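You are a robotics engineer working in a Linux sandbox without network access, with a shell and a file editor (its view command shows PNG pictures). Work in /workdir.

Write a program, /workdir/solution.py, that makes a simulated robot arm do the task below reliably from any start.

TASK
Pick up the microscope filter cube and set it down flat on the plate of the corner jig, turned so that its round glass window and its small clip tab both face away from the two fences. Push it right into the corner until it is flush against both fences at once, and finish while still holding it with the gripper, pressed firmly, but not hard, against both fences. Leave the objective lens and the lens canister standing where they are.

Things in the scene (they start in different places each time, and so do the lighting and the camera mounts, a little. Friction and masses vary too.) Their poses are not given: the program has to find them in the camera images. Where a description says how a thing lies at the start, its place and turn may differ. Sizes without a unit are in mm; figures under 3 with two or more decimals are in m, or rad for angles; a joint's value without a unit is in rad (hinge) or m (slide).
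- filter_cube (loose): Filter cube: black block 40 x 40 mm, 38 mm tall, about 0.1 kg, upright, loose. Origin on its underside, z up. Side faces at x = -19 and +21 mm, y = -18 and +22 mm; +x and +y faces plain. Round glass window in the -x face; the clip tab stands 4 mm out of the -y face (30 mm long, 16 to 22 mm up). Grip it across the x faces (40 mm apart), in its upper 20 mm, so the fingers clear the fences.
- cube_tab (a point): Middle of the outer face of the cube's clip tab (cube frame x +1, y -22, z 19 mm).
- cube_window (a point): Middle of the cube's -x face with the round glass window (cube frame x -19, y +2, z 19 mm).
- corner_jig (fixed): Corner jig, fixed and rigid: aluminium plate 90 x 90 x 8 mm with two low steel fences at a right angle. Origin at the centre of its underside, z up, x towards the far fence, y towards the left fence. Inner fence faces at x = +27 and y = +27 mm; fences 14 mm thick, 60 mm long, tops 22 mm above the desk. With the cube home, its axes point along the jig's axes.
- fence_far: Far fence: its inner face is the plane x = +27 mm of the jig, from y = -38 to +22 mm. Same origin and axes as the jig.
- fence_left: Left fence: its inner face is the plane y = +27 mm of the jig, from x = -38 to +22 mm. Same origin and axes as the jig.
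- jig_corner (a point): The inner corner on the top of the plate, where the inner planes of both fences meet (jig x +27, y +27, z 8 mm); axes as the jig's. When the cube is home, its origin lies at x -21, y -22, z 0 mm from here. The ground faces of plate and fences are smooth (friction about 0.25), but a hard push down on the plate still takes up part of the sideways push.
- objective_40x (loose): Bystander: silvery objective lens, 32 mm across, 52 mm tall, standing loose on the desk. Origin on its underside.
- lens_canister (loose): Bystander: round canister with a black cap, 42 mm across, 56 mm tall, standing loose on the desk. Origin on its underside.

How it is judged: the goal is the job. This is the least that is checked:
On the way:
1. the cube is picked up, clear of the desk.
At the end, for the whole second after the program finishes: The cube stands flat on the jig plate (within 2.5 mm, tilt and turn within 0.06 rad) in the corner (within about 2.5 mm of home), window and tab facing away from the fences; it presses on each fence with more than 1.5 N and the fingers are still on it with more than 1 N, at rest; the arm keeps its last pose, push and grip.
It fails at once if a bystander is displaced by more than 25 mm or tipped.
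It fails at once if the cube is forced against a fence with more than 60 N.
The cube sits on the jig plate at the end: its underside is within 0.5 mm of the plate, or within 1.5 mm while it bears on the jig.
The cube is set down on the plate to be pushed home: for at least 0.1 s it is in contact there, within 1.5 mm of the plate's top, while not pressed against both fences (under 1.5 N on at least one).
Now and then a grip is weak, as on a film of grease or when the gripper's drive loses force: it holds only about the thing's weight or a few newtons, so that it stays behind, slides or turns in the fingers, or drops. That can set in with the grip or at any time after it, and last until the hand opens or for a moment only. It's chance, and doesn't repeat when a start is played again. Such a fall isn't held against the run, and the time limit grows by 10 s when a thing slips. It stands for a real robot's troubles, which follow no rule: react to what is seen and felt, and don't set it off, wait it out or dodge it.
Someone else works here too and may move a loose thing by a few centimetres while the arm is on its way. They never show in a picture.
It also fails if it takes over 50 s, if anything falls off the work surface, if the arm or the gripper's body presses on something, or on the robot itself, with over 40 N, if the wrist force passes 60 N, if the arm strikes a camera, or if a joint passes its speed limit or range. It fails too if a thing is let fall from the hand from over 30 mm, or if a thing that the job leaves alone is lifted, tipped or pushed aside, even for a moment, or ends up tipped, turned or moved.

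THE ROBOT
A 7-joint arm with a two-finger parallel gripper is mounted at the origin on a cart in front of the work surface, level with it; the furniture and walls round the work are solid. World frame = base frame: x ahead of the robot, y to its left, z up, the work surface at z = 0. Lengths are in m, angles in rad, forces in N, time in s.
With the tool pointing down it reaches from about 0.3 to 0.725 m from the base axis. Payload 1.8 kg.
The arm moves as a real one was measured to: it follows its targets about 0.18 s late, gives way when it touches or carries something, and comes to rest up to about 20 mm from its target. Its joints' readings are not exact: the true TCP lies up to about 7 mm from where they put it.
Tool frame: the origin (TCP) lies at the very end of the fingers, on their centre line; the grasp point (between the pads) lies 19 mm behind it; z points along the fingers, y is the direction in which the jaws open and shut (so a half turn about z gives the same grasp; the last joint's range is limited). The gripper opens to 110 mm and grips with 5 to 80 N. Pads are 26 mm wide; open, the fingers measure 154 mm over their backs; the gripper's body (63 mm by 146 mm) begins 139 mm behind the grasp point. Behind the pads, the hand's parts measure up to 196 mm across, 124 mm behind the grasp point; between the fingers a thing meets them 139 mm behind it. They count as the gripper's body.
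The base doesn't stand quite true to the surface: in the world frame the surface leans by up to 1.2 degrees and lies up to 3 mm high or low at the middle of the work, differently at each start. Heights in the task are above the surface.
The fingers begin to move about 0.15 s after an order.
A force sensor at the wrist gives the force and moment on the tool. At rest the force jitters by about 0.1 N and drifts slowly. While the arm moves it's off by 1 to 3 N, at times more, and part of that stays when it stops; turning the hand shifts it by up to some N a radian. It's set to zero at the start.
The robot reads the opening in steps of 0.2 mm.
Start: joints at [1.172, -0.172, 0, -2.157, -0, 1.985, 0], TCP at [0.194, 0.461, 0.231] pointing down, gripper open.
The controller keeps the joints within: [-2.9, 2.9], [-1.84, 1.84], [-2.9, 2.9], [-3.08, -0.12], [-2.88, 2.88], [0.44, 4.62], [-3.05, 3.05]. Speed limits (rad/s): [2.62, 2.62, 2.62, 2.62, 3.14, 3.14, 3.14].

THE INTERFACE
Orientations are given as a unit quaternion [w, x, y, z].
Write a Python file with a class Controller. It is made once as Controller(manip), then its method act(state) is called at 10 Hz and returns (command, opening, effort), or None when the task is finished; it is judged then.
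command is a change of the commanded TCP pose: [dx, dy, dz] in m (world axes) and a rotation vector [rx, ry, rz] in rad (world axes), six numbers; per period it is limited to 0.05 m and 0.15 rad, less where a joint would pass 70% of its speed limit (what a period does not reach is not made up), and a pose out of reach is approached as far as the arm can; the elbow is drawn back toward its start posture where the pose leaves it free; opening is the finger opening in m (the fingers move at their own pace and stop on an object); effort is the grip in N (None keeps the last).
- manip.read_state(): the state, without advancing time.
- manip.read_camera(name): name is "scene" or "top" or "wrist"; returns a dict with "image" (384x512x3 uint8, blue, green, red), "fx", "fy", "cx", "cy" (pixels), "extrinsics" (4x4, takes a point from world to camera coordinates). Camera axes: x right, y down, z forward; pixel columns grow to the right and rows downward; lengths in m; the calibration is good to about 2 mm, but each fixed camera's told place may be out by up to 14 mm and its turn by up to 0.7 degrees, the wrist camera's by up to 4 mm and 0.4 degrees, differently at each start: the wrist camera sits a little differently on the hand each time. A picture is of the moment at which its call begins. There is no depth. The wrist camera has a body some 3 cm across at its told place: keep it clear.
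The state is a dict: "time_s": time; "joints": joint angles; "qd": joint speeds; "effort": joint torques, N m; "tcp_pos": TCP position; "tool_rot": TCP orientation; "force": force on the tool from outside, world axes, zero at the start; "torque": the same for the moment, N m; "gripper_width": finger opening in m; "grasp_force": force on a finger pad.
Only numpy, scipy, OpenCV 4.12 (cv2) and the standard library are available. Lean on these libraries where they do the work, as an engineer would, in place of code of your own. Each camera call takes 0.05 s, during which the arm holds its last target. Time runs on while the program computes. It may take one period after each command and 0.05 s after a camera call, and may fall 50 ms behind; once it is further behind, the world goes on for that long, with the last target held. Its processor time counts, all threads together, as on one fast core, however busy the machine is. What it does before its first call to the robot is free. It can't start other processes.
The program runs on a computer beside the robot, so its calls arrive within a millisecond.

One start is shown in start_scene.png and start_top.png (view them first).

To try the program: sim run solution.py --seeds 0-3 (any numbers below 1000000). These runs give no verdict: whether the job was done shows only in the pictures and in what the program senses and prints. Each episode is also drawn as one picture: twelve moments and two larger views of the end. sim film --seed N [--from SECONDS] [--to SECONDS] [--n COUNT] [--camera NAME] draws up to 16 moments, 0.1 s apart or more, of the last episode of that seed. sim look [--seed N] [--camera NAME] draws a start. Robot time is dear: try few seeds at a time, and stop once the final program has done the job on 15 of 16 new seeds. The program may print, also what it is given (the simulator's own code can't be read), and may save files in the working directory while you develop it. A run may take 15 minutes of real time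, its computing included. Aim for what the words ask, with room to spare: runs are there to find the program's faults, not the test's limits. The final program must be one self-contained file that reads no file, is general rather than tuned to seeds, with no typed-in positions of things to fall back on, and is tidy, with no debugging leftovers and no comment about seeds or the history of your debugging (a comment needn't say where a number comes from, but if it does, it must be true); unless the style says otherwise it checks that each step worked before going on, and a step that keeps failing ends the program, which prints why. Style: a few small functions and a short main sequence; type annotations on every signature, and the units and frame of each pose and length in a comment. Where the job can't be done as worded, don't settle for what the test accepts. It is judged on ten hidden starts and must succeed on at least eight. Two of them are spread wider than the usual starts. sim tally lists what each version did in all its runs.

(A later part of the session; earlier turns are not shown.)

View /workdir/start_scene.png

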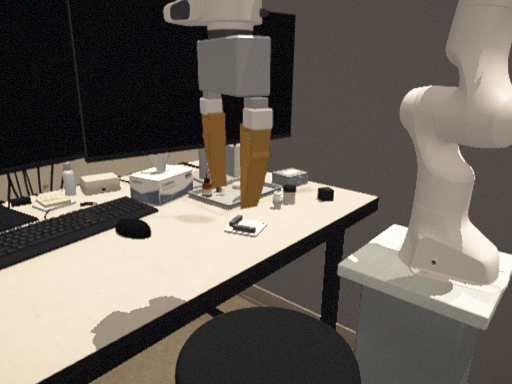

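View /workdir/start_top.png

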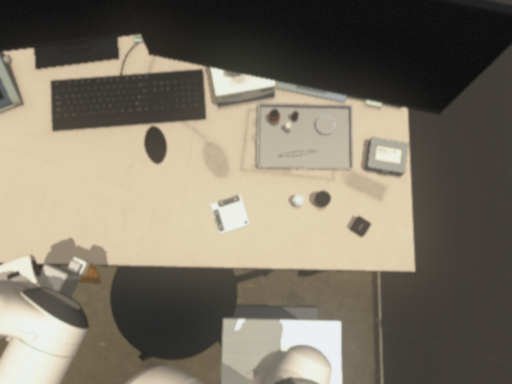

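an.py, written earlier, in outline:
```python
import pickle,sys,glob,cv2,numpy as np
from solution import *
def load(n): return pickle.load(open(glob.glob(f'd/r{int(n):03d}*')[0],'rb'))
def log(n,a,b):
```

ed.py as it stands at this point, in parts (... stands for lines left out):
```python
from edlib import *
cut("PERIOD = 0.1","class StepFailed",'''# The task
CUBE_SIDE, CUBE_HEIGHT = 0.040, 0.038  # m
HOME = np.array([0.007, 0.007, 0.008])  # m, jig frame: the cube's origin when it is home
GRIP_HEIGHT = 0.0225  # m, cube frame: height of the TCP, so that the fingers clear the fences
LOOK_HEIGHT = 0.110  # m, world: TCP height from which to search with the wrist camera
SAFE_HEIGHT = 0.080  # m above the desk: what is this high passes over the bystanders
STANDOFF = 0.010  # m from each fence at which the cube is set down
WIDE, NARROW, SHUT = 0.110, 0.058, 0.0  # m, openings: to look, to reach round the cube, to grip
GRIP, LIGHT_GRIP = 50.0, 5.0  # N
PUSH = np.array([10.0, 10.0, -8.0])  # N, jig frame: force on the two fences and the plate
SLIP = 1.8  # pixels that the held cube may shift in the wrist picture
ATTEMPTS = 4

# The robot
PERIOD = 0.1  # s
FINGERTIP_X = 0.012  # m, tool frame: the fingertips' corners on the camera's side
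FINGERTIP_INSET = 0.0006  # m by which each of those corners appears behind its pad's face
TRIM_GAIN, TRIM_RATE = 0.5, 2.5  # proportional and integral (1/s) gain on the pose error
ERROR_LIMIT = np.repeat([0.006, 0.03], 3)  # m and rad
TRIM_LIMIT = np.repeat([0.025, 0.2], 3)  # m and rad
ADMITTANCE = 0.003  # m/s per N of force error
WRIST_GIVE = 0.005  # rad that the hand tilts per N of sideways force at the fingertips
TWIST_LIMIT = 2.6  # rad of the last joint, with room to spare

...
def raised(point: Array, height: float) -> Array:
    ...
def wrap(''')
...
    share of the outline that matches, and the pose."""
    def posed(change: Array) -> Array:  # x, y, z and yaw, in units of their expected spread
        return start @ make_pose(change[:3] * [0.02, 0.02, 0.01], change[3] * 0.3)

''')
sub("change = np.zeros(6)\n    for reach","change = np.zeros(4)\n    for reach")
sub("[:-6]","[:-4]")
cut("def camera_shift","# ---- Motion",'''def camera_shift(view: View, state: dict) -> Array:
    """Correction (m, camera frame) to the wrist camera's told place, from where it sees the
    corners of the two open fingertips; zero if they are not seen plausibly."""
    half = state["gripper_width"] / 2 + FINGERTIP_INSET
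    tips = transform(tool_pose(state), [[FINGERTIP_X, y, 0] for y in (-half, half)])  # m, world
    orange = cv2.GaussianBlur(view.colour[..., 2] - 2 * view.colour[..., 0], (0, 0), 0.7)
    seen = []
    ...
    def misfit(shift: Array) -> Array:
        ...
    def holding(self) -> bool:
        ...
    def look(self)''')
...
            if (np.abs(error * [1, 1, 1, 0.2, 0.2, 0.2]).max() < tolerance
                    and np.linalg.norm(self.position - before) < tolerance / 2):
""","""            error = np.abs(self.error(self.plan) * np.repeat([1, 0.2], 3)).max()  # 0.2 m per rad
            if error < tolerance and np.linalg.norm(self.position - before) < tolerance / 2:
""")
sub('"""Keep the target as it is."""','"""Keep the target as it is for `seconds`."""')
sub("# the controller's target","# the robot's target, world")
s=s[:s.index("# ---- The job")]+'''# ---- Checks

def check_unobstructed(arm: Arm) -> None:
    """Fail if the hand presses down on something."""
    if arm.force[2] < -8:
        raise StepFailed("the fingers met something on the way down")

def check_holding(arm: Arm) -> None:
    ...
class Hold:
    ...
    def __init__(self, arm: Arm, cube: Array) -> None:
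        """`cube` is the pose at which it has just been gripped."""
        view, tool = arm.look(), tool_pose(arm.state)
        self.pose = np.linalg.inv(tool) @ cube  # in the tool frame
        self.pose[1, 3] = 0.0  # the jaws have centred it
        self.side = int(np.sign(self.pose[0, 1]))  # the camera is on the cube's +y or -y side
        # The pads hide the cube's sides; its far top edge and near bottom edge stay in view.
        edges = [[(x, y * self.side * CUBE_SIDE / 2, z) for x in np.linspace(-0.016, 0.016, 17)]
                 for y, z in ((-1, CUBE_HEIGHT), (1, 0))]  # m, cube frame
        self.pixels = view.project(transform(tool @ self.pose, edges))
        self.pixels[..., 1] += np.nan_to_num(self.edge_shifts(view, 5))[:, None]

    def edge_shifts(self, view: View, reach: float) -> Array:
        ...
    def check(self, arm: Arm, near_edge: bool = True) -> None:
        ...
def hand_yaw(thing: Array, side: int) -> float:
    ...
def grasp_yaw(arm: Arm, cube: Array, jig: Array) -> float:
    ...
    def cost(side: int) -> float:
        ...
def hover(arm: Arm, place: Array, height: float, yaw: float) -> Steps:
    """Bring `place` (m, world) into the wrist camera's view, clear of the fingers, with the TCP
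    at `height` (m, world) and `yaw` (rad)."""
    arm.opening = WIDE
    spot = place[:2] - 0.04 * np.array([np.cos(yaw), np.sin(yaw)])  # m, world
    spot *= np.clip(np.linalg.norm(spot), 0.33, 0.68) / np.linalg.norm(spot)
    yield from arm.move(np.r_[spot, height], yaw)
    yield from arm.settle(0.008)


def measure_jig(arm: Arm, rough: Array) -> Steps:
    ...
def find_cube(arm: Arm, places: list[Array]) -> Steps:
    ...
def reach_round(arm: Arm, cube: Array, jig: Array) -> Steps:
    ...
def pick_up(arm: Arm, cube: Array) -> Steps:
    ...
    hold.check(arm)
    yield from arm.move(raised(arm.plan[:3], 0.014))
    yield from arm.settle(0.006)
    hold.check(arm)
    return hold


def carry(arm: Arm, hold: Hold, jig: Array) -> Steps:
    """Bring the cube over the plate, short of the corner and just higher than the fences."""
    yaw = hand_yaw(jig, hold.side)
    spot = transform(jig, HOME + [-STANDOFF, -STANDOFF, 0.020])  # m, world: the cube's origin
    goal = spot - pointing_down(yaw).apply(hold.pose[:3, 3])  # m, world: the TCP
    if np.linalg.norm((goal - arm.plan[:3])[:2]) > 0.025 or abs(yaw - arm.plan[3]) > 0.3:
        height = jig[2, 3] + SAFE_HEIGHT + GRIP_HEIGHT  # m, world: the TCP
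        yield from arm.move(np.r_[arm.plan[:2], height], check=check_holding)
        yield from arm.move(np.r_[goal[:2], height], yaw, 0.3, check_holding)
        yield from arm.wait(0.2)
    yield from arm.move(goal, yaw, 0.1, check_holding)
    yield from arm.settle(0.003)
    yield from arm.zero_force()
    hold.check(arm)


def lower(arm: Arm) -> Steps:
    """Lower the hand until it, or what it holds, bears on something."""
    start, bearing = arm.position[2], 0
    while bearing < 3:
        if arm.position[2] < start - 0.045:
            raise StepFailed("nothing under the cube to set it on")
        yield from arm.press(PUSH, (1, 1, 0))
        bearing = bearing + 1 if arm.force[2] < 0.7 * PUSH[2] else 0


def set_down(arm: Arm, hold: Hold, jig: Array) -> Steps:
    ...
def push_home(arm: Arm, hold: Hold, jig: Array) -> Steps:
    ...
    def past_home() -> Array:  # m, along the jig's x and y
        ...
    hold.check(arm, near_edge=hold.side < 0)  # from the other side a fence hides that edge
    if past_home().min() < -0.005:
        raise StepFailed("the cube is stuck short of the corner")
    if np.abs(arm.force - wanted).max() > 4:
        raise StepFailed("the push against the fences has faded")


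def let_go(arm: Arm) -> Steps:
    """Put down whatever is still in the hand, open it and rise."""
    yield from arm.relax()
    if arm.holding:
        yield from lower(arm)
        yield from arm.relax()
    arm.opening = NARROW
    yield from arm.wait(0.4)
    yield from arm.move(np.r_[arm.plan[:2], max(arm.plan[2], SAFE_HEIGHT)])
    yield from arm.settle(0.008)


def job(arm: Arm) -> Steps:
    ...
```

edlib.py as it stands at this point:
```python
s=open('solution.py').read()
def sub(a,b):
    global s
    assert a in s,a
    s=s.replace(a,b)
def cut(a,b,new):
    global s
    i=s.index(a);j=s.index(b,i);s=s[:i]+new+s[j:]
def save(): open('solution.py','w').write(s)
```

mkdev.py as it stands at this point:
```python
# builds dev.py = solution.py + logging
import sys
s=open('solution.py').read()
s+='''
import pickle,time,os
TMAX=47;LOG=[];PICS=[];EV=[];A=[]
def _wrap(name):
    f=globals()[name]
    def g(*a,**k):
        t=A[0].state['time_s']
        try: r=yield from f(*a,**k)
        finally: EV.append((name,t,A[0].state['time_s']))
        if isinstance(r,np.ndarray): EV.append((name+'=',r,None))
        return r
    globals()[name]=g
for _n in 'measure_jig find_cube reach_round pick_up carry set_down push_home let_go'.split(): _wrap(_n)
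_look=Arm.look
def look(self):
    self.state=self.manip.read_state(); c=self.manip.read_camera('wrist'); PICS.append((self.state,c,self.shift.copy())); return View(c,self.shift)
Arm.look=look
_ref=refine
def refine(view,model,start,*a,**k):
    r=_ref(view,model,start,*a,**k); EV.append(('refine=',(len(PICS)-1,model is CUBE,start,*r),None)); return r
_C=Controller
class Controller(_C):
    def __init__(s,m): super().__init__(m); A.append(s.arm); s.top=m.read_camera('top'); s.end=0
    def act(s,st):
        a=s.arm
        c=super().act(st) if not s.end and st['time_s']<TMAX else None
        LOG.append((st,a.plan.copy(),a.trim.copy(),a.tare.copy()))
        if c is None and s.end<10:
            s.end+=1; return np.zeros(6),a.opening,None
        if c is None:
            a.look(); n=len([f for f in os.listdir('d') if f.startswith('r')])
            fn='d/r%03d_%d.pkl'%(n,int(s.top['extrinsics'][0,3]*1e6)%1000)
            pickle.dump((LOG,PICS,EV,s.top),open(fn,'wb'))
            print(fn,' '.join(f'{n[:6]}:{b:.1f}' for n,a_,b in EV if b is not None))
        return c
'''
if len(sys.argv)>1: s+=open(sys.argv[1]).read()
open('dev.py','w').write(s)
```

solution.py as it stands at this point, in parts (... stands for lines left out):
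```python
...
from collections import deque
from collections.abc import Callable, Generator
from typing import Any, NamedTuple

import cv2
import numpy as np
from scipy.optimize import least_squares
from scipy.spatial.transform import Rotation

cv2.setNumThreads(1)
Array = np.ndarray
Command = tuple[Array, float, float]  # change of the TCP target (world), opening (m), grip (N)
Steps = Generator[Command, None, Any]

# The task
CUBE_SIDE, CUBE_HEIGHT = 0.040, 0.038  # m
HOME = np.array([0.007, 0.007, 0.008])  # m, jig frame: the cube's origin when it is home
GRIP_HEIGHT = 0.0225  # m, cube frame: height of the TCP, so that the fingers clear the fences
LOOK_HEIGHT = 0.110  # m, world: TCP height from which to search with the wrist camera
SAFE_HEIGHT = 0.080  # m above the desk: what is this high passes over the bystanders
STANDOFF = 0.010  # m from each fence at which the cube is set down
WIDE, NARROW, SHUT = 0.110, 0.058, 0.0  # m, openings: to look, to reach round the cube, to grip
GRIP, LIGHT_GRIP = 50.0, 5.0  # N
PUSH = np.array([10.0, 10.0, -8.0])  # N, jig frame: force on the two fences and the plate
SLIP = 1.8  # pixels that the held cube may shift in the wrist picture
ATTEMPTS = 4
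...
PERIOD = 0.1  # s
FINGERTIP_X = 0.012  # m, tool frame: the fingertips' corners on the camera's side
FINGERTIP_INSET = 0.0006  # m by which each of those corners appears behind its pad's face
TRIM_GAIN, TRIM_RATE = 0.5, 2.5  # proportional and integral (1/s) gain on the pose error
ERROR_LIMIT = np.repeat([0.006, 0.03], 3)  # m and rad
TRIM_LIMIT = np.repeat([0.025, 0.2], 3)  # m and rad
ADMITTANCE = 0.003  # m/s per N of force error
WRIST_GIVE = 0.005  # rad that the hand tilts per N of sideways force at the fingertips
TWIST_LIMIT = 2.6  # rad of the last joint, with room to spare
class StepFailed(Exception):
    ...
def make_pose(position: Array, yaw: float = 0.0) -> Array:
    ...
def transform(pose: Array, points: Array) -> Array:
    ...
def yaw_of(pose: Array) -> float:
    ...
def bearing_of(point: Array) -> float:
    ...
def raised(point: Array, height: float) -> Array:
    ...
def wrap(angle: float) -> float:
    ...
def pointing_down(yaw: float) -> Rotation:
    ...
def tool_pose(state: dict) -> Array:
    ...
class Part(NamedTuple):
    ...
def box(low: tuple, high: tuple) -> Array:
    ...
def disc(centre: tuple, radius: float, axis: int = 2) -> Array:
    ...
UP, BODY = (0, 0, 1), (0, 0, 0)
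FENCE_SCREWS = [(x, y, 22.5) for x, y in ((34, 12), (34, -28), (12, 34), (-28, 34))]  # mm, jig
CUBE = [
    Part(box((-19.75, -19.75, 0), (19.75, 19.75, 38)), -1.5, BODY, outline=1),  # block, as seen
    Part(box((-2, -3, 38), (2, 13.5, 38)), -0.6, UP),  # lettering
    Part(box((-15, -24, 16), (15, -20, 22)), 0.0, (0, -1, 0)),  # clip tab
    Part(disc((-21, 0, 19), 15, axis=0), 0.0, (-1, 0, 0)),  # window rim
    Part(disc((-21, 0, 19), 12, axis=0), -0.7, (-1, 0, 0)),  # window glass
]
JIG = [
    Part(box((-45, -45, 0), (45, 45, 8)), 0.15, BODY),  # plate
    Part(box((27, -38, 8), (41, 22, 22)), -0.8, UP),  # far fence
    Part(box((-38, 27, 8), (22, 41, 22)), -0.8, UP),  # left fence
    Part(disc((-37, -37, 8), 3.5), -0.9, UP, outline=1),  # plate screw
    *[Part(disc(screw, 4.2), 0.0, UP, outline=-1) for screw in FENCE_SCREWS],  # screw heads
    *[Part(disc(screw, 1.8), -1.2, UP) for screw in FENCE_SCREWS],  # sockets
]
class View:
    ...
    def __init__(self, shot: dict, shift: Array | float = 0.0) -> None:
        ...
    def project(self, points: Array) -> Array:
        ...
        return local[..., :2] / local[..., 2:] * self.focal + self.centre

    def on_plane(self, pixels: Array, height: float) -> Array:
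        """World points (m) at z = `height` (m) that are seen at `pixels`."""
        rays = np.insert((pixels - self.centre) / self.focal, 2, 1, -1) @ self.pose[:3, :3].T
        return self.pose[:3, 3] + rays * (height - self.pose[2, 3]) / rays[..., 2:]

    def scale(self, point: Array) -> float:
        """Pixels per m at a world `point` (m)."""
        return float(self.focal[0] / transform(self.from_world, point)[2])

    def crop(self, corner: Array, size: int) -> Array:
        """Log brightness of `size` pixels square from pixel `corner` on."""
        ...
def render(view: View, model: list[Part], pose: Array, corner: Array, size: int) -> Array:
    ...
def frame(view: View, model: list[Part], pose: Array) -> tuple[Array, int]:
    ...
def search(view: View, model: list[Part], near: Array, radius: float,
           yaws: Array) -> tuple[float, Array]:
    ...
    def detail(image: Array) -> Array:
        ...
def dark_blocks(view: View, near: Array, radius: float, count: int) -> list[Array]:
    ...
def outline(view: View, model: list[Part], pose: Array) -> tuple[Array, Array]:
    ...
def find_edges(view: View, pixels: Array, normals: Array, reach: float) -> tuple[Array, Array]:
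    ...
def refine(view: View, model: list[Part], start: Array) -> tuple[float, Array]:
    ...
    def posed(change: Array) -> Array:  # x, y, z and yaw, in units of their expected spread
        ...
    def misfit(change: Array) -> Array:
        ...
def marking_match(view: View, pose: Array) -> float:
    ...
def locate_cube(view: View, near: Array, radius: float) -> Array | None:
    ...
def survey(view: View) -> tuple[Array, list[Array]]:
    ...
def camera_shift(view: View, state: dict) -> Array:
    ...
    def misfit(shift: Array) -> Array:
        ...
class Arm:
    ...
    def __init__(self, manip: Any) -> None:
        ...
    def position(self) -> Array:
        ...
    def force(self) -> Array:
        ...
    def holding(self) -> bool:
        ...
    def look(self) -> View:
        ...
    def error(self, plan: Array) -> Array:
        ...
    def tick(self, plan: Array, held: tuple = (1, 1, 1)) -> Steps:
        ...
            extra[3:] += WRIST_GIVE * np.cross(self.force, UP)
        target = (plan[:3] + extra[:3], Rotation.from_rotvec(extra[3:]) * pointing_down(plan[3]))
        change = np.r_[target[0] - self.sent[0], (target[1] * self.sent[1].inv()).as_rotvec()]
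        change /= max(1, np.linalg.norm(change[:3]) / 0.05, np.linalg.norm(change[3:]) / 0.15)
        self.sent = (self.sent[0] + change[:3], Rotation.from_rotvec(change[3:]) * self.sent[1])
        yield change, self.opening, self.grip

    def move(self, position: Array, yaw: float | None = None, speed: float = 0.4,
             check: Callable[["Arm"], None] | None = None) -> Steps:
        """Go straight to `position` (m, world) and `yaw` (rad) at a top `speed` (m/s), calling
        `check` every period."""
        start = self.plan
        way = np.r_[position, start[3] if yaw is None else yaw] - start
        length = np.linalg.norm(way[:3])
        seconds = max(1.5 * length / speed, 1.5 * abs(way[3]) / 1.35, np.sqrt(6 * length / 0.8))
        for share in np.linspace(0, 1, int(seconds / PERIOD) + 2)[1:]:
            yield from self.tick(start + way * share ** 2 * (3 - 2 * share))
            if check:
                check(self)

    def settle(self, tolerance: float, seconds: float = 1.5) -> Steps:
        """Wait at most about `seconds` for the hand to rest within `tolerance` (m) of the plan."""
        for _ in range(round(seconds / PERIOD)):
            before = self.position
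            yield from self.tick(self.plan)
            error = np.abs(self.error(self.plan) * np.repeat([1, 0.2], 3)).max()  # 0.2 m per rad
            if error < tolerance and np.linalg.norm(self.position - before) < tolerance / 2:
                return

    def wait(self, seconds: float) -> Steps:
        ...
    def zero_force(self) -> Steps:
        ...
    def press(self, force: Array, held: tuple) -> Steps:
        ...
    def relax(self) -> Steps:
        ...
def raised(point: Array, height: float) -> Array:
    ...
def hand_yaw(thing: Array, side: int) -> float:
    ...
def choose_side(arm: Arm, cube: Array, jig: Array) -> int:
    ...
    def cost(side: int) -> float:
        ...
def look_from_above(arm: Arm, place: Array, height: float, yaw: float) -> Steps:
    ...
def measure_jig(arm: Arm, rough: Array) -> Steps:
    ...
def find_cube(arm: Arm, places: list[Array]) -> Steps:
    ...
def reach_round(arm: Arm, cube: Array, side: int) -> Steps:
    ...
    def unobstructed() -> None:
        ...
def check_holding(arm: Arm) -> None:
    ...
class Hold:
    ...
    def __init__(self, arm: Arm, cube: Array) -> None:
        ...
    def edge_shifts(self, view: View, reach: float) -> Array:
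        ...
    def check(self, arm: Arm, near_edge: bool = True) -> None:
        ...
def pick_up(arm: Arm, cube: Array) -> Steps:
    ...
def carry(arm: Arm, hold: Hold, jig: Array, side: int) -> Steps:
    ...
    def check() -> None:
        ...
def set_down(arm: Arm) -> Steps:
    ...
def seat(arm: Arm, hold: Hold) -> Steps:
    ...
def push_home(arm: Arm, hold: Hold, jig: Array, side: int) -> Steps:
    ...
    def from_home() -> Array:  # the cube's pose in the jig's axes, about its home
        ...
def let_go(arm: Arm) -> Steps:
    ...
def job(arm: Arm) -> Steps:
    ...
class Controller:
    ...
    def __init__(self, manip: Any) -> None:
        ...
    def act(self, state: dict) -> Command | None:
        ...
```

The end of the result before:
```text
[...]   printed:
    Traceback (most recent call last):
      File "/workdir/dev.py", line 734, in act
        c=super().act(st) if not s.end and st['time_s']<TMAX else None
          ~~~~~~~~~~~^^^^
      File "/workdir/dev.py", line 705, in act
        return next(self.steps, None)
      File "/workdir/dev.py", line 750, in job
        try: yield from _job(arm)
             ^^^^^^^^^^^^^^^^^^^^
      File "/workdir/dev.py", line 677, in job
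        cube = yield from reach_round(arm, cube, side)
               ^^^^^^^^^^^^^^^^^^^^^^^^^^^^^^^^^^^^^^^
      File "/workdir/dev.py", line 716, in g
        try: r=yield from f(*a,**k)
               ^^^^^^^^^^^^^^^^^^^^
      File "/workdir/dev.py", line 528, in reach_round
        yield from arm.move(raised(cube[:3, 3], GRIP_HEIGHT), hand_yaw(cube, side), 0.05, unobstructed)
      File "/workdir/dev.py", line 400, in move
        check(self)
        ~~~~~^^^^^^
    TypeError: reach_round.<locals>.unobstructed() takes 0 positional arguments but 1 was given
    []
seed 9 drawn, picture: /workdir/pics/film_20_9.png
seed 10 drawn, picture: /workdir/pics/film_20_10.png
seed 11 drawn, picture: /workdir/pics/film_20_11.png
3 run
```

```bash
cd /workdir; python3 - <<'E'
e=open('ed.py').read()
tail=e[e.index('s=s[:s.index("# ---- The job")]'):].replace("save()","open('solution.py','w').write(s)")
exec("s=open('solution.py').read()\n"+tail)
E
awk 'length>100' solution.py; grep -c unobstructed solution.py; grep -n "^def \|^class " solution.py | wc -l; python3 -c "import solution" && python3 mkdev.py f1.txt && sim run dev.py --seeds 9-11
```

```text
3
42
seed 9: ran (28.2 s, 0.3 s of it while the program computed)
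  peaks (forces smoothed over 0.04 s; joint_speed as a share of its limit): {'wrist_N': 2.24, 'joint_speed': 0.38}; upsets: ['filter_cube was moved 22 mm at 1.7 s']
  printed:
    12.2 s: the cube is not between the fingers
    [[0.1, 1.3], [0.0, -0.0], [-0.0, -0.0]]
    Giving up: no upright cube in sight
    d/r014_638.pkl measur:2.3 find_c:3.6 reach_:8.2 pick_u:9.7 carry:12.2 let_go:13.2 find_c:25.8
seed 10: ran (32.22 s, 0.52 s of it while the program computed)
  peaks (forces smoothed over 0.04 s; joint_speed as a share of its limit): {'wrist_N': 23.19, 'joint_speed': 0.41}
  printed:
    13.0 s: the cube is not between the fingers
    [[-1.1, 0.0], [0.0, 0.0], [-0.0, 0.0]]
    Giving up: no upright cube in sight
    d/r013_987.pkl measur:2.3 find_c:4.2 reach_:8.8 pick_u:10.3 carry:13.0 let_go:14.0 find_c:29.8
seed 11: ran (31.17 s, 0.28 s of it while the program computed)
  peaks (forces smoothed over 0.04 s; joint_speed as a share of its limit): {'wrist_N': 5.32, 'joint_speed': 0.32}
  printed:
    13.3 s: the cube is not between the fingers
    [[-0.5, 0.7], [-0.0, 0.0], [-0.0, 0.0]]
    Giving up: no upright cube in sight
    d/r015_719.pkl measur:2.2 find_c:4.4 reach_:9.3 pick_u:10.8 carry:13.3 let_go:14.5 find_c:28.8
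seed 9 drawn, picture: /workdir/pics/film_23_9.png
seed 10 drawn, picture: /workdir/pics/film_23_10.png
seed 11 drawn, picture: /workdir/pics/film_23_11.png
3 run
```

```bash
cd /workdir; python3 - <<'E'
from an import *
rows=[]
for n in (14,13,15):
    L,P,EV,top=load(n);t=[e[2] for e in EV if e[0]=='let_go'][0]
    Q=[p for p in P if p[0]['time_s']>=t-.01]
    rows.append(np.hstack([(255*(p[1]['image']/255.)**.7).astype('u1') for p in (Q[0],Q[1],Q[-1])]))
    print([ (round(l[0]['time_s'],1),np.round(l[0]['force'])) for l in L if np.linalg.norm(np.array(l[0]['force'])[2])>5][:5])
cv2.imwrite('m.png',np.vstack(rows))
E
sim film --seed 10 --from 12.4 --to 13.9 --n 12 --camera wrist
```

View /workdir/m.png

```text
[]
[]
[]
picture: /workdir/pics/part_0_10.png
```

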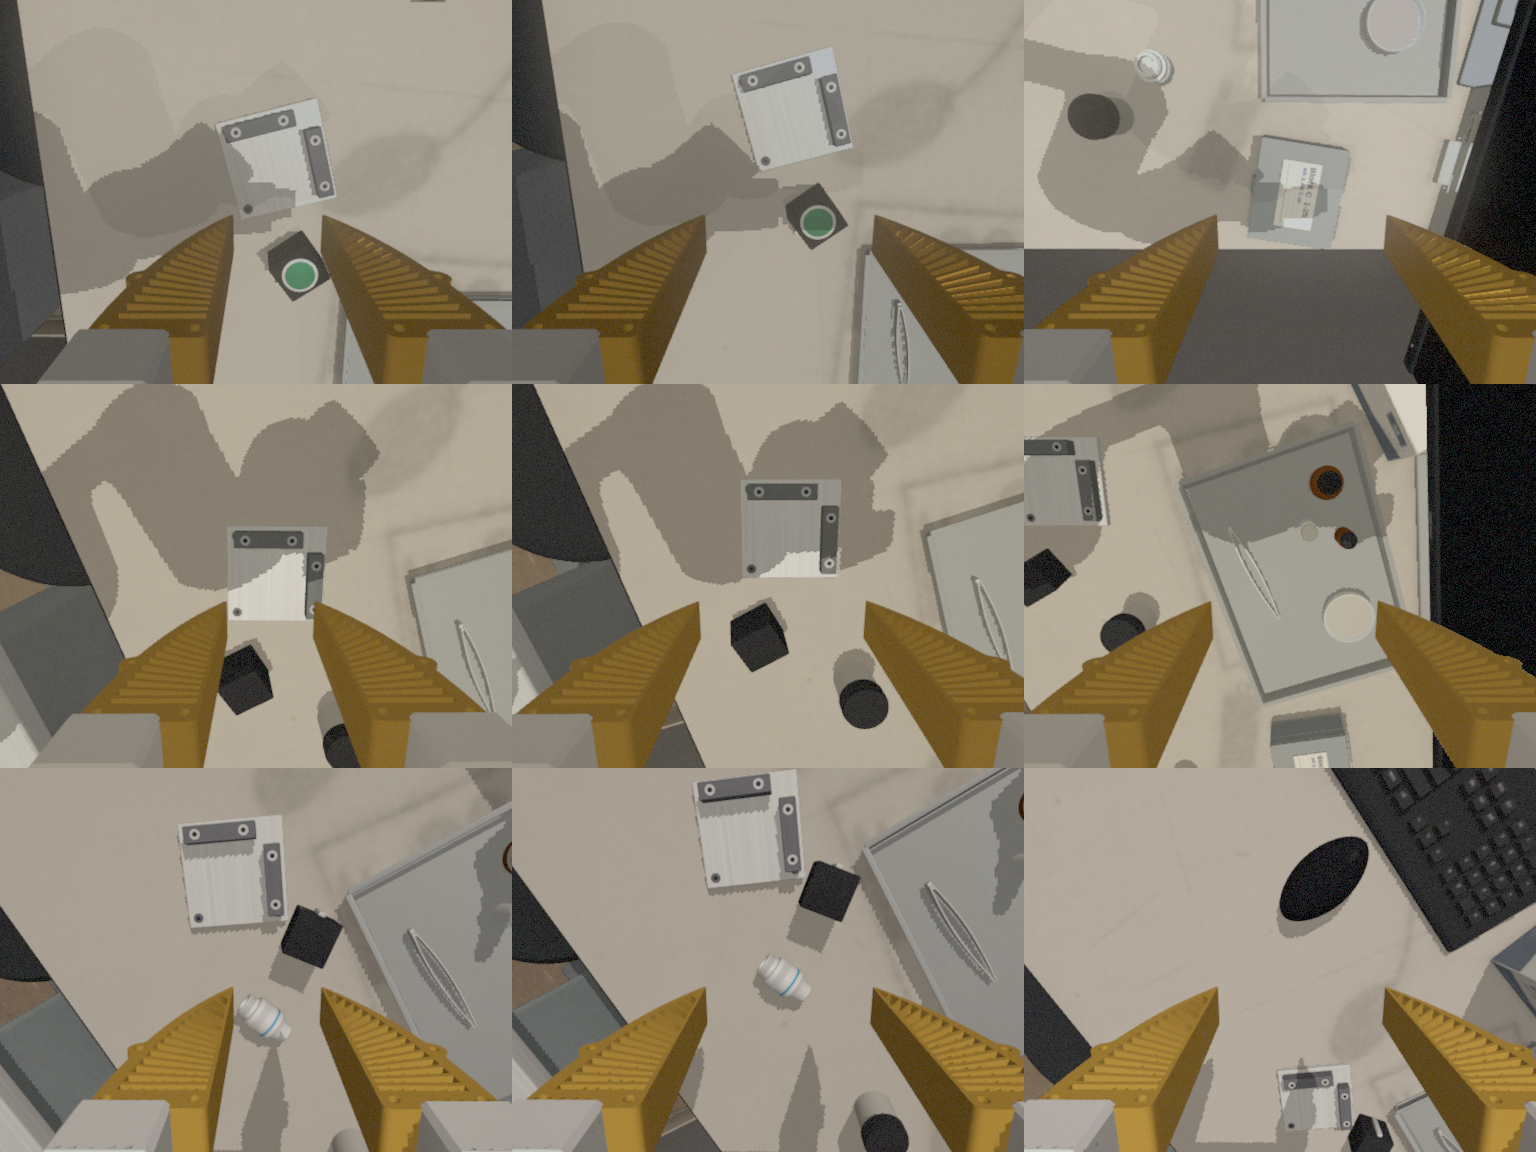

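```bash
cd /workdir; cat > t3.py <<'E'
from an import *
def clutter(view,desk):
    smooth=np.log(cv2.GaussianBlur(view.colour,(0,0),1.0)+5)
    rel=smooth-np.median(smooth[desk],0)
    return rel[...,0]-rel[...,2], rel.mean(2)
c=pickle.load(open('d/e0.pkl','rb'))['top'];T=[];U=[]
ims=[cv2.imread(f'pics/look_{i}.png') for i in [*range(1,7),*range(8,32)]]
for im in ims:
    c['image']=im;v=View(c);d=np.zeros(v.grey.shape,bool);d[170:250,180:380]=1
    ch,br=clutter(v,d)
    o=im.copy();o[ch>.06]=(255,200,0);o[ch>.09]=(255,0,0);o[br<-.5]=(0,0,255)
    T.append(o[90:290,130:440])
cv2.imwrite('m.png',np.vstack([np.hstack(T[i:i+5]) for i in range(0,30,5)]))
L=load(13)[0]
for st,plan,*_ in L[140::6]: print(round(st['time_s'],1),st['tcp_pos']*1e3,plan[:3]*1e3,round(plan[3],2),st['force'])
E
python3 t3.py
```

View /workdir/m.png

```text
14.7 [444.7  88.6 104.1] [436.3  73.6 110. ] 1.25 [ 0.3  0.5 -0.7]
15.4 [433.4  72.3 112.5] [437.3  45.4 110. ] 1.25 [-0.1  0.2 -0.2]
16.0 [437.2 -27.2 111.1] [ 442.7 -102.1  110. ] 1.25 [ 0.1 -1.2  1.7]
16.6 [ 442.2 -166.4  111.6] [ 446.3 -197.5  110. ] 1.25 [ 0.2 -0.4  1.1]
17.3 [ 449.7 -197.7  106. ] [ 448.2 -172.4  110. ] 1.25 [-0.6 -0.4 -0.2]
17.9 [ 456.6 -122.7  110.5] [455.2 -84.7 110. ] 1.25 [ 1.  -1.1 -0.3]
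18.6 [451.1 -81.9 111.6] [481.8 -77.3 110. ] 1.25 [-0.3 -0.6 -0.2]
19.1 [539.2 -67.5 116.2] [613.4 -56.5 110. ] 1.25 [-1.2  0.5 -1. ]
19.8 [658.8 -46.9 104.9] [678.4 -46.2 110. ] 1.25 [-8.7 -0.9  0.5]
20.4 [655.8 -46.2 107.7] [678.4 -46.2 110. ] 1.25 [-16.   -1.8   0.9]
20.9 [657.4 -47.3 106.8] [678.4 -46.2 110. ] 1.25 [-23.1  -2.4   1.8]
21.7 [662.4 -46.3 103.9] [635.9 -25.2 121.6] 1.25 [-12.2  -3.   -4.1]
22.3 [602.4  12.6 151.3] [499.   42.6 158.9] 1.25 [ 0.6 -1.5  0.6]
22.9 [469.3  67.2 175. ] [436.3  73.6 176. ] 1.25 [-2.   0.6  0.4]
23.5 [445.   72.9 175.3] [436.3  73.6 176. ] 1.25 [-0.2 -0.6 -0.2]
24.1 [438.9  50.1 176.1] [439.8 -21.8 176. ] 1.25 [0.3 1.2 0.2]
24.7 [ 431.8 -101.4  176.9] [ 445.2 -169.3  176. ] 1.25 [-0.  -0.9  0.4]
25.3 [ 444.8 -199.4  172.9] [ 446.3 -197.5  176. ] 1.25 [-0.1 -1.1 -0.6]
26.1 [ 455.7 -176.8  175.5] [ 452.2 -122.3  176. ] 1.25 [-0.3  0.2  1. ]
26.6 [452.6 -84.5 177.3] [455.4 -81.4 176. ] 1.25 [-0.   1.1  0.2]
27.4 [467.5 -77.4 180.3] [543.2 -67.6 176. ] 1.25 [-0.4 -0.7 -0.9]
28.0 [611.7 -56.3 171.6] [666.1 -48.2 176. ] 1.25 [-0.4 -1.2 -1. ]
28.6 [656.4 -45.6 174.8] [678.4 -46.2 176. ] 1.25 [-16.   -0.4   1. ]
29.2 [656.8 -46.7 174.7] [678.4 -46.2 176. ] 1.25 [-22.   -1.6   2.3]
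29.8 [660.9 -47.1 171.8] [678.4 -46.2 176. ] 1.25 [-21.9  -2.7   0. ]
30.5 [662.5 -47.3 170.5] [678.4 -46.2 176. ] 1.25 [-20.   -2.3  -0.8]
```

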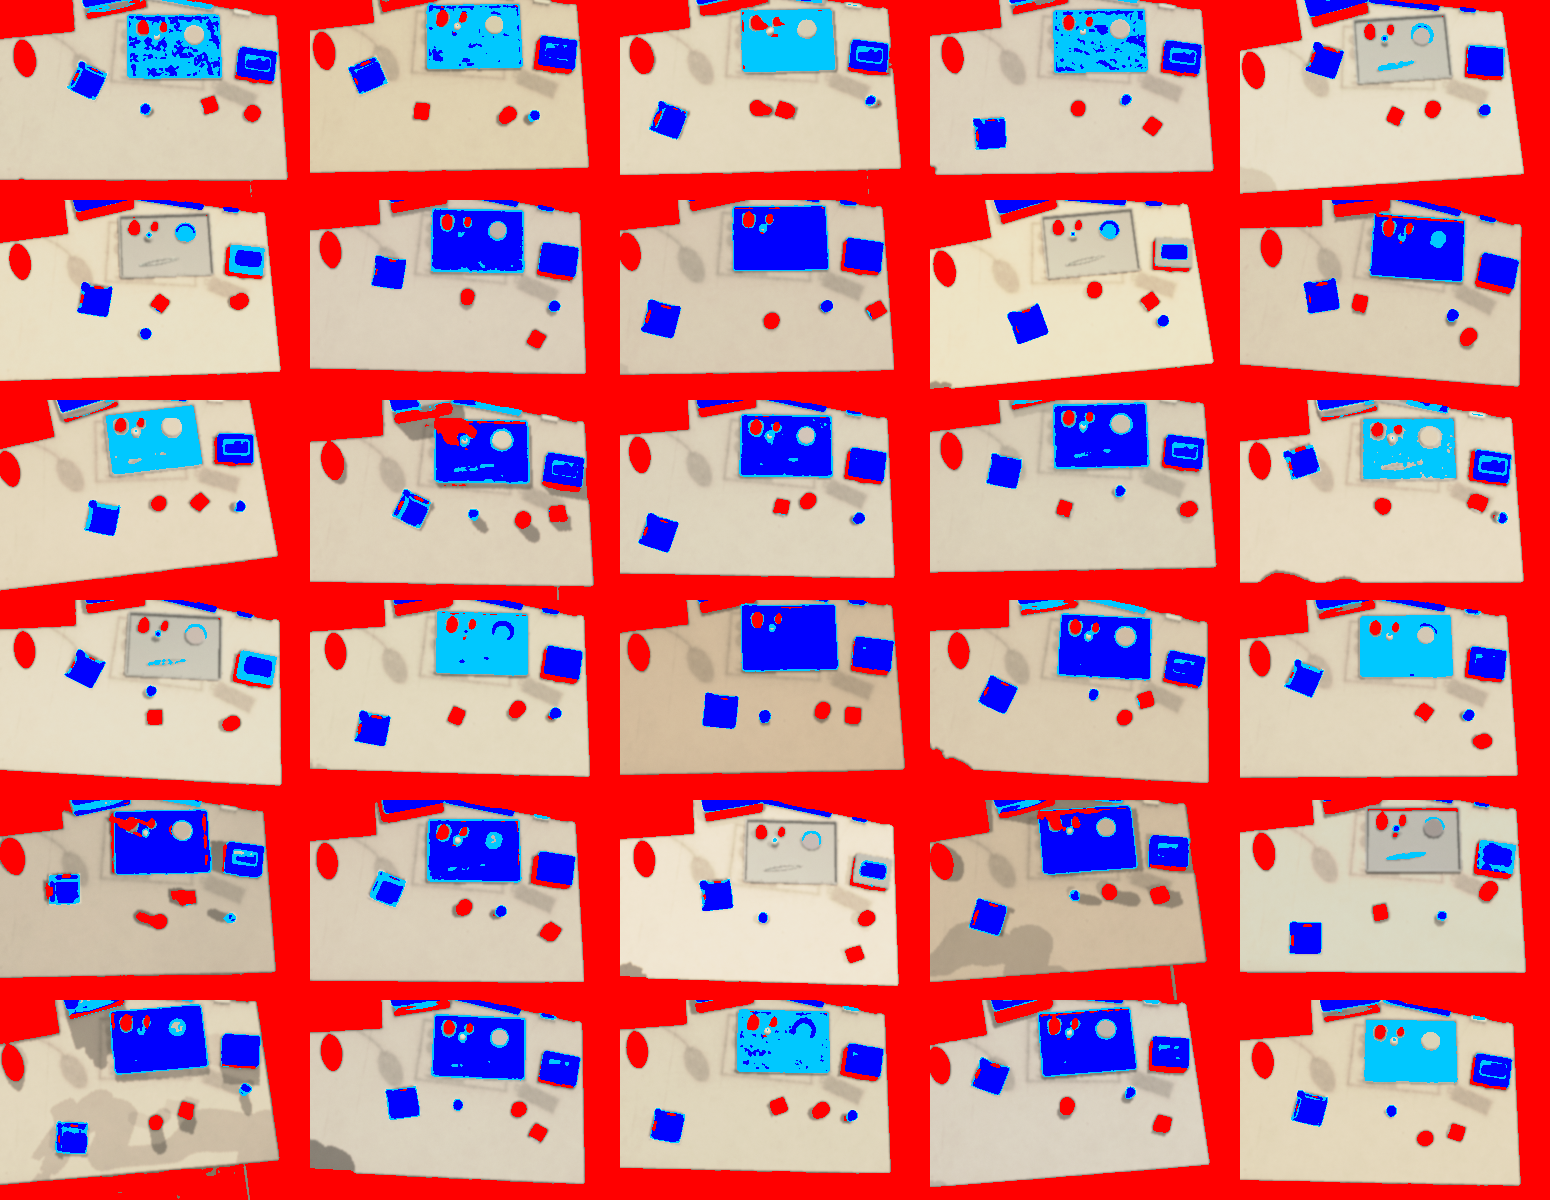

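```bash
cd /workdir; cat > ed.py <<'E'
from edlib import *
sub("STANDOFF =","""LOW_HEIGHT, FENCE_CLEARANCE = 0.020, 0.036  # m: the cube's underside over the desk, over the jig
ROOM = 0.055  # m from the TCP to anything on the desk, for a low carry
STANDOFF =""")
sub("0.33, 0.68)","0.33, 0.60)")
sub("from scipy.spatial.transform","from scipy.spatial import KDTree\nfrom scipy.spatial.transform")
sub("def camera_shift(",'''def clutter(view: View, jig: Array) -> Array:
    """From the top camera: points (x, y in m, world) that are neither bare desk nor the jig at
    pose `jig`. Shadows keep the desk's hue; things are greyer, much darker or have dark rims."""
    points = view.on_plane(view.pixels(), 0.028)[..., :2]  # at half a bystander's height
    from_jig = np.linalg.norm(points - jig[:2, 3], axis=-1)
    colour = np.log(cv2.GaussianBlur(view.colour, (0, 0), 1.0) + 5)
    colour -= np.median(colour[(from_jig > 0.07) & (from_jig < 0.13)], 0)  # the desk's
    shade = colour.mean(2)
    rims = cv2.morphologyEx(shade, cv2.MORPH_BLACKHAT, np.ones((5, 5)))
    taken = (colour[..., 0] - colour[..., 2] > 0.045) | (shade < -0.5) | (rims > 0.1)
    return points[taken & (from_jig > 0.075) & (from_jig < 0.8)]


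def camera_shift(''')
sub("    def scale(self",'''    def pixels(self) -> Array:
        """(column, row) of every pixel."""
        return np.stack(np.meshgrid(*map(np.arange, self.grey.shape[::-1])), -1)

    def scale(self''')
cut("    def move(self","    def settle",'''    def follow(self, path: Array, yaw: float, speed: float, check: Check | None = None) -> Steps:
        """Go on through the points of `path` (m, world) at a top `speed` (m/s) while turning to
        `yaw` (rad), calling `check` every period."""
        path, start_yaw = np.vstack([self.plan[:3], path]), self.plan[3]
        marks = np.r_[0, np.cumsum(np.linalg.norm(np.diff(path, axis=0), axis=1))]  # m along it
        seconds = max(1.5 * marks[-1] / speed, 1.5 * abs(yaw - start_yaw) / TURN_SPEED,
                      np.sqrt(6 * marks[-1] / ACCELERATION))
        for time in np.linspace(0, 1, int(seconds / PERIOD) + 2)[1:]:
            share = time ** 2 * (3 - 2 * time)
            position = [np.interp(share * marks[-1], marks, axis) for axis in path.T]
            yield from self.tick(np.r_[position, start_yaw + share * (yaw - start_yaw)])
            if check:
                check(self)

    def move(self, position: Array, yaw: float | None = None, speed: float = 0.4,
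             check: Check | None = None) -> Steps:
        """Go straight to `position` (m, world); the rest is as for `follow`."""
        yield from self.follow(position, self.plan[3] if yaw is None else yaw, speed, check)

''')
sub("Steps = Generator[Command, None, Any]\n","Steps = Generator[Command, None, Any]\nCheck = Callable[[\"Arm\"], None]\n")
sub("TRIM_GAIN, TRIM_RATE =","TURN_SPEED, ACCELERATION = 1.35, 0.8  # rad/s, m/s^2\nTRIM_GAIN, TRIM_RATE =")
cut("def carry(","def lower(",'''def route(start: Array, goal: Array, obstacles: Array) -> tuple[Array, bool]:
    """A short, smooth way from `start` to `goal` that keeps away from `obstacles` (all x, y in
    m, world), and whether it leaves enough room to go beside them rather than over them."""
    share, line = np.linspace(0, 1, 40)[:, None], goal - start
    across = np.array([-line[1], line[0]]) / np.linalg.norm(line)
    ways = np.array([start + share * line + across * (bow * np.sin(np.pi * share)
                                                      + weave * np.sin(2 * np.pi * share))
                     for bow in np.linspace(-0.2, 0.2, 27) for weave in np.linspace(-0.1, 0.1, 15)])
    ways = ways[np.linalg.norm(ways, axis=2).min(1) > min(0.32, np.linalg.norm([start, goal], axis=1).min() - 0.02)]
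    from_ends = np.minimum(*(np.linalg.norm(ways - end, axis=2) for end in (start, goal)))
    room = KDTree(obstacles).query(ways, distance_upper_bound=ROOM + 0.02)[0]
    room = np.minimum(room, ROOM + 0.02) + np.maximum(0, 0.015 - from_ends / 2)  # ends may be snug
    lengths = np.linalg.norm(np.diff(ways, axis=1), axis=2).sum(1)
    best = np.argmax(room.min(1) + 0.2 * room.mean(1) - 0.08 * lengths)
    return ways[best], bool(room[best].min() >= ROOM)


def carry(arm: Arm, hold: Hold, jig: Array, obstacles: Array) -> Steps:
    """Bring the cube over the plate, short of the corner. Where `obstacles` (x, y in m, world)
    leave a way it travels low, so that it would stay upright if it dropped."""
    yaw = hand_yaw(jig, hold.side)
    spot = transform(jig, HOME + [-STANDOFF, -STANDOFF, 0.020])  # m, world: the cube's origin
    goal = spot - pointing_down(yaw).apply(hold.pose[:3, 3])  # m, world: the TCP
    if np.linalg.norm((goal - arm.plan[:3])[:2]) > 0.025 or abs(yaw - arm.plan[3]) > 0.3:
        way, low = route(arm.plan[:2], goal[:2], obstacles)
        from_jig = np.linalg.norm(way - jig[:2, 3], axis=1)
        lift = np.interp(from_jig, [0.1, 0.16], [FENCE_CLEARANCE, LOW_HEIGHT]) if low else SAFE_HEIGHT
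        desk = np.linspace(hold.level, jig[2, 3], len(way))  # m, world
        path = np.c_[way, desk + lift + hold.pose[2, 3]]  # m, world: the TCP
        yield from arm.move(path[0], check=check_holding)
        yield from arm.follow(path[1:], yaw, 0.2 if low else 0.3, check_holding)
        yield from arm.wait(0.2)
    yield from arm.move(goal, yaw, 0.1, check_holding)
    yield from arm.settle(0.003)
    yield from arm.zero_force()
    hold.check(arm)


''')
sub("        self.side = int(","        self.level = cube[2, 3]  # m, world: height of what it was standing on\n        self.side = int(")
cut("def job(","class Controller",'''def explore(arm: Arm) -> Steps:
    """Returns the jig's pose, the cube's pose, and the points (x, y in m, world) that other
    things take up."""
    top = View(arm.manip.read_camera("top"))
    rough, places = survey(top)
    jig = yield from measure_jig(arm, rough)
    error = np.r_[(jig - rough)[:2, 3], 0]  # m, world: the top camera's, as the jig reveals it
    places = [place + error for place in places]
    cube = yield from find_cube(arm, places)
    obstacles = clutter(top, rough) + error[:2]
    for place in places:
        if np.linalg.norm((place - cube[:3, 3])[:2]) < 0.045:  # that one is the cube itself
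            obstacles = obstacles[np.linalg.norm(obstacles - place[:2], axis=1) > 0.04]
    return jig, cube, obstacles


def recover(arm: Arm, last_seen: Array) -> Steps:
    """Put down whatever is still in the hand, rise, and return the cube's pose, looking first
    below the hand and then round the pose `last_seen`."""
    below = np.r_[arm.position[:2], last_seen[2, 3]]  # m, world
    yield from arm.relax()
    if arm.holding:
        yield from lower(arm)
        yield from arm.relax()
    arm.opening = NARROW
    yield from arm.wait(0.4)
    yield from arm.move(np.r_[arm.plan[:2], max(arm.plan[2], below[2] + SAFE_HEIGHT)])
    yield from arm.settle(0.008)
    cube = locate_cube(arm.look(), below, 0.16)
    return (yield from find_cube(arm, [below, last_seen[:3, 3]])) if cube is None else cube


def job(arm: Arm) -> Steps:
    """The main sequence; after a slip or a miss it finds the cube anew and starts again."""
    jig, cube, obstacles = yield from explore(arm)
    for _ in range(ATTEMPTS):
        try:
            cube = yield from reach_round(arm, cube, jig)
            hold = yield from pick_up(arm, cube)
            yield from carry(arm, hold, jig, obstacles)
            hold = yield from set_down(arm, hold, jig)
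            yield from push_home(arm, hold, jig)
            print(f"{arm.state['time_s']:.1f} s: the cube is pressed into the corner")
            return
        except StepFailed as failure:
            print(f"{arm.state['time_s']:.1f} s: {failure}")
        cube = yield from recover(arm, cube)
    raise StepFailed(f"{ATTEMPTS} attempts have failed")


''')
cut("def let_go(","def explore(","")
save()
E
python3 ed.py; sed -i "s/push_home let_go/push_home recover/" mkdev.py
cat > t4.py <<'E'
from an import *
import time
c=pickle.load(open('d/e0.pkl','rb'))['top'];T=[]
S=[dict(c,image=cv2.imread(f'pics/look_{i}.png')) for i in [*range(1,7),*range(8,32)]]
nl=0
for c in S:
    v=View(c);j,ps=survey(v);t=time.time();o=clutter(v,j);o=o[np.linalg.norm(o-ps[0][:2],axis=1)>.04]
    way,low=route(ps[0][:2],j[:2,3],o);t=time.time()-t;nl+=low
    im=c['image'].copy();px=np.round(v.project(np.c_[o,0*o[:,0]+.028])).astype(int);im[px[:,1],px[:,0]]=(255,120,0)
    cv2.polylines(im,[np.round(v.project(np.c_[way,0*way[:,0]+.028])).astype(np.int32)],False,(0,160,0) if low else (0,0,255),2)
    T.append(im[90:290,130:440])
print(nl,t)
cv2.imwrite('m.png',np.vstack([np.hstack(T[i:i+5]) for i in range(0,30,5)]))
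for n in range(3,16):
    L,P,EV,top=load(n);d={}
    for e in EV: d.setdefault(e[0],e[1])
    j,ps=survey(View(top));er=(d['measure_jig=']-j)[:2,3];print(n,er*1e3,(d['find_cube='][:2,3]-ps[0][:2]-er)*1e3)
E
python3 t4.py
```

View /workdir/m.png

```text
24 0.07537317276000977
3 [-6.2 -3.7] [ 18.8 -11.5]
4 [-5.1  1.6] [ 6.8 -5.9]
5 [ 19.1 -15.7] [-0.7 -4.7]
6 [ 6.6 11. ] [-14.2  16.4]
7 [ 8.7 -0.5] [ 3.4 -5.4]
8 [5.7 2.2] [-1.9 -2.3]
9 [19.1 -2.8] [ 0.1 -7. ]
10 [ 1.9 -1.3] [-2.9 -8.7]
11 [6.1 6.2] [9.9 8. ]
12 [ 6.6 11. ] [-14.3  16.3]
13 [ 6.6 -5.9] [ 1.5 -6.3]
14 [-7.9 -6.1] [-12.9 -10.3]
15 [27.6  0.3] [-8.1 -8.6]
```

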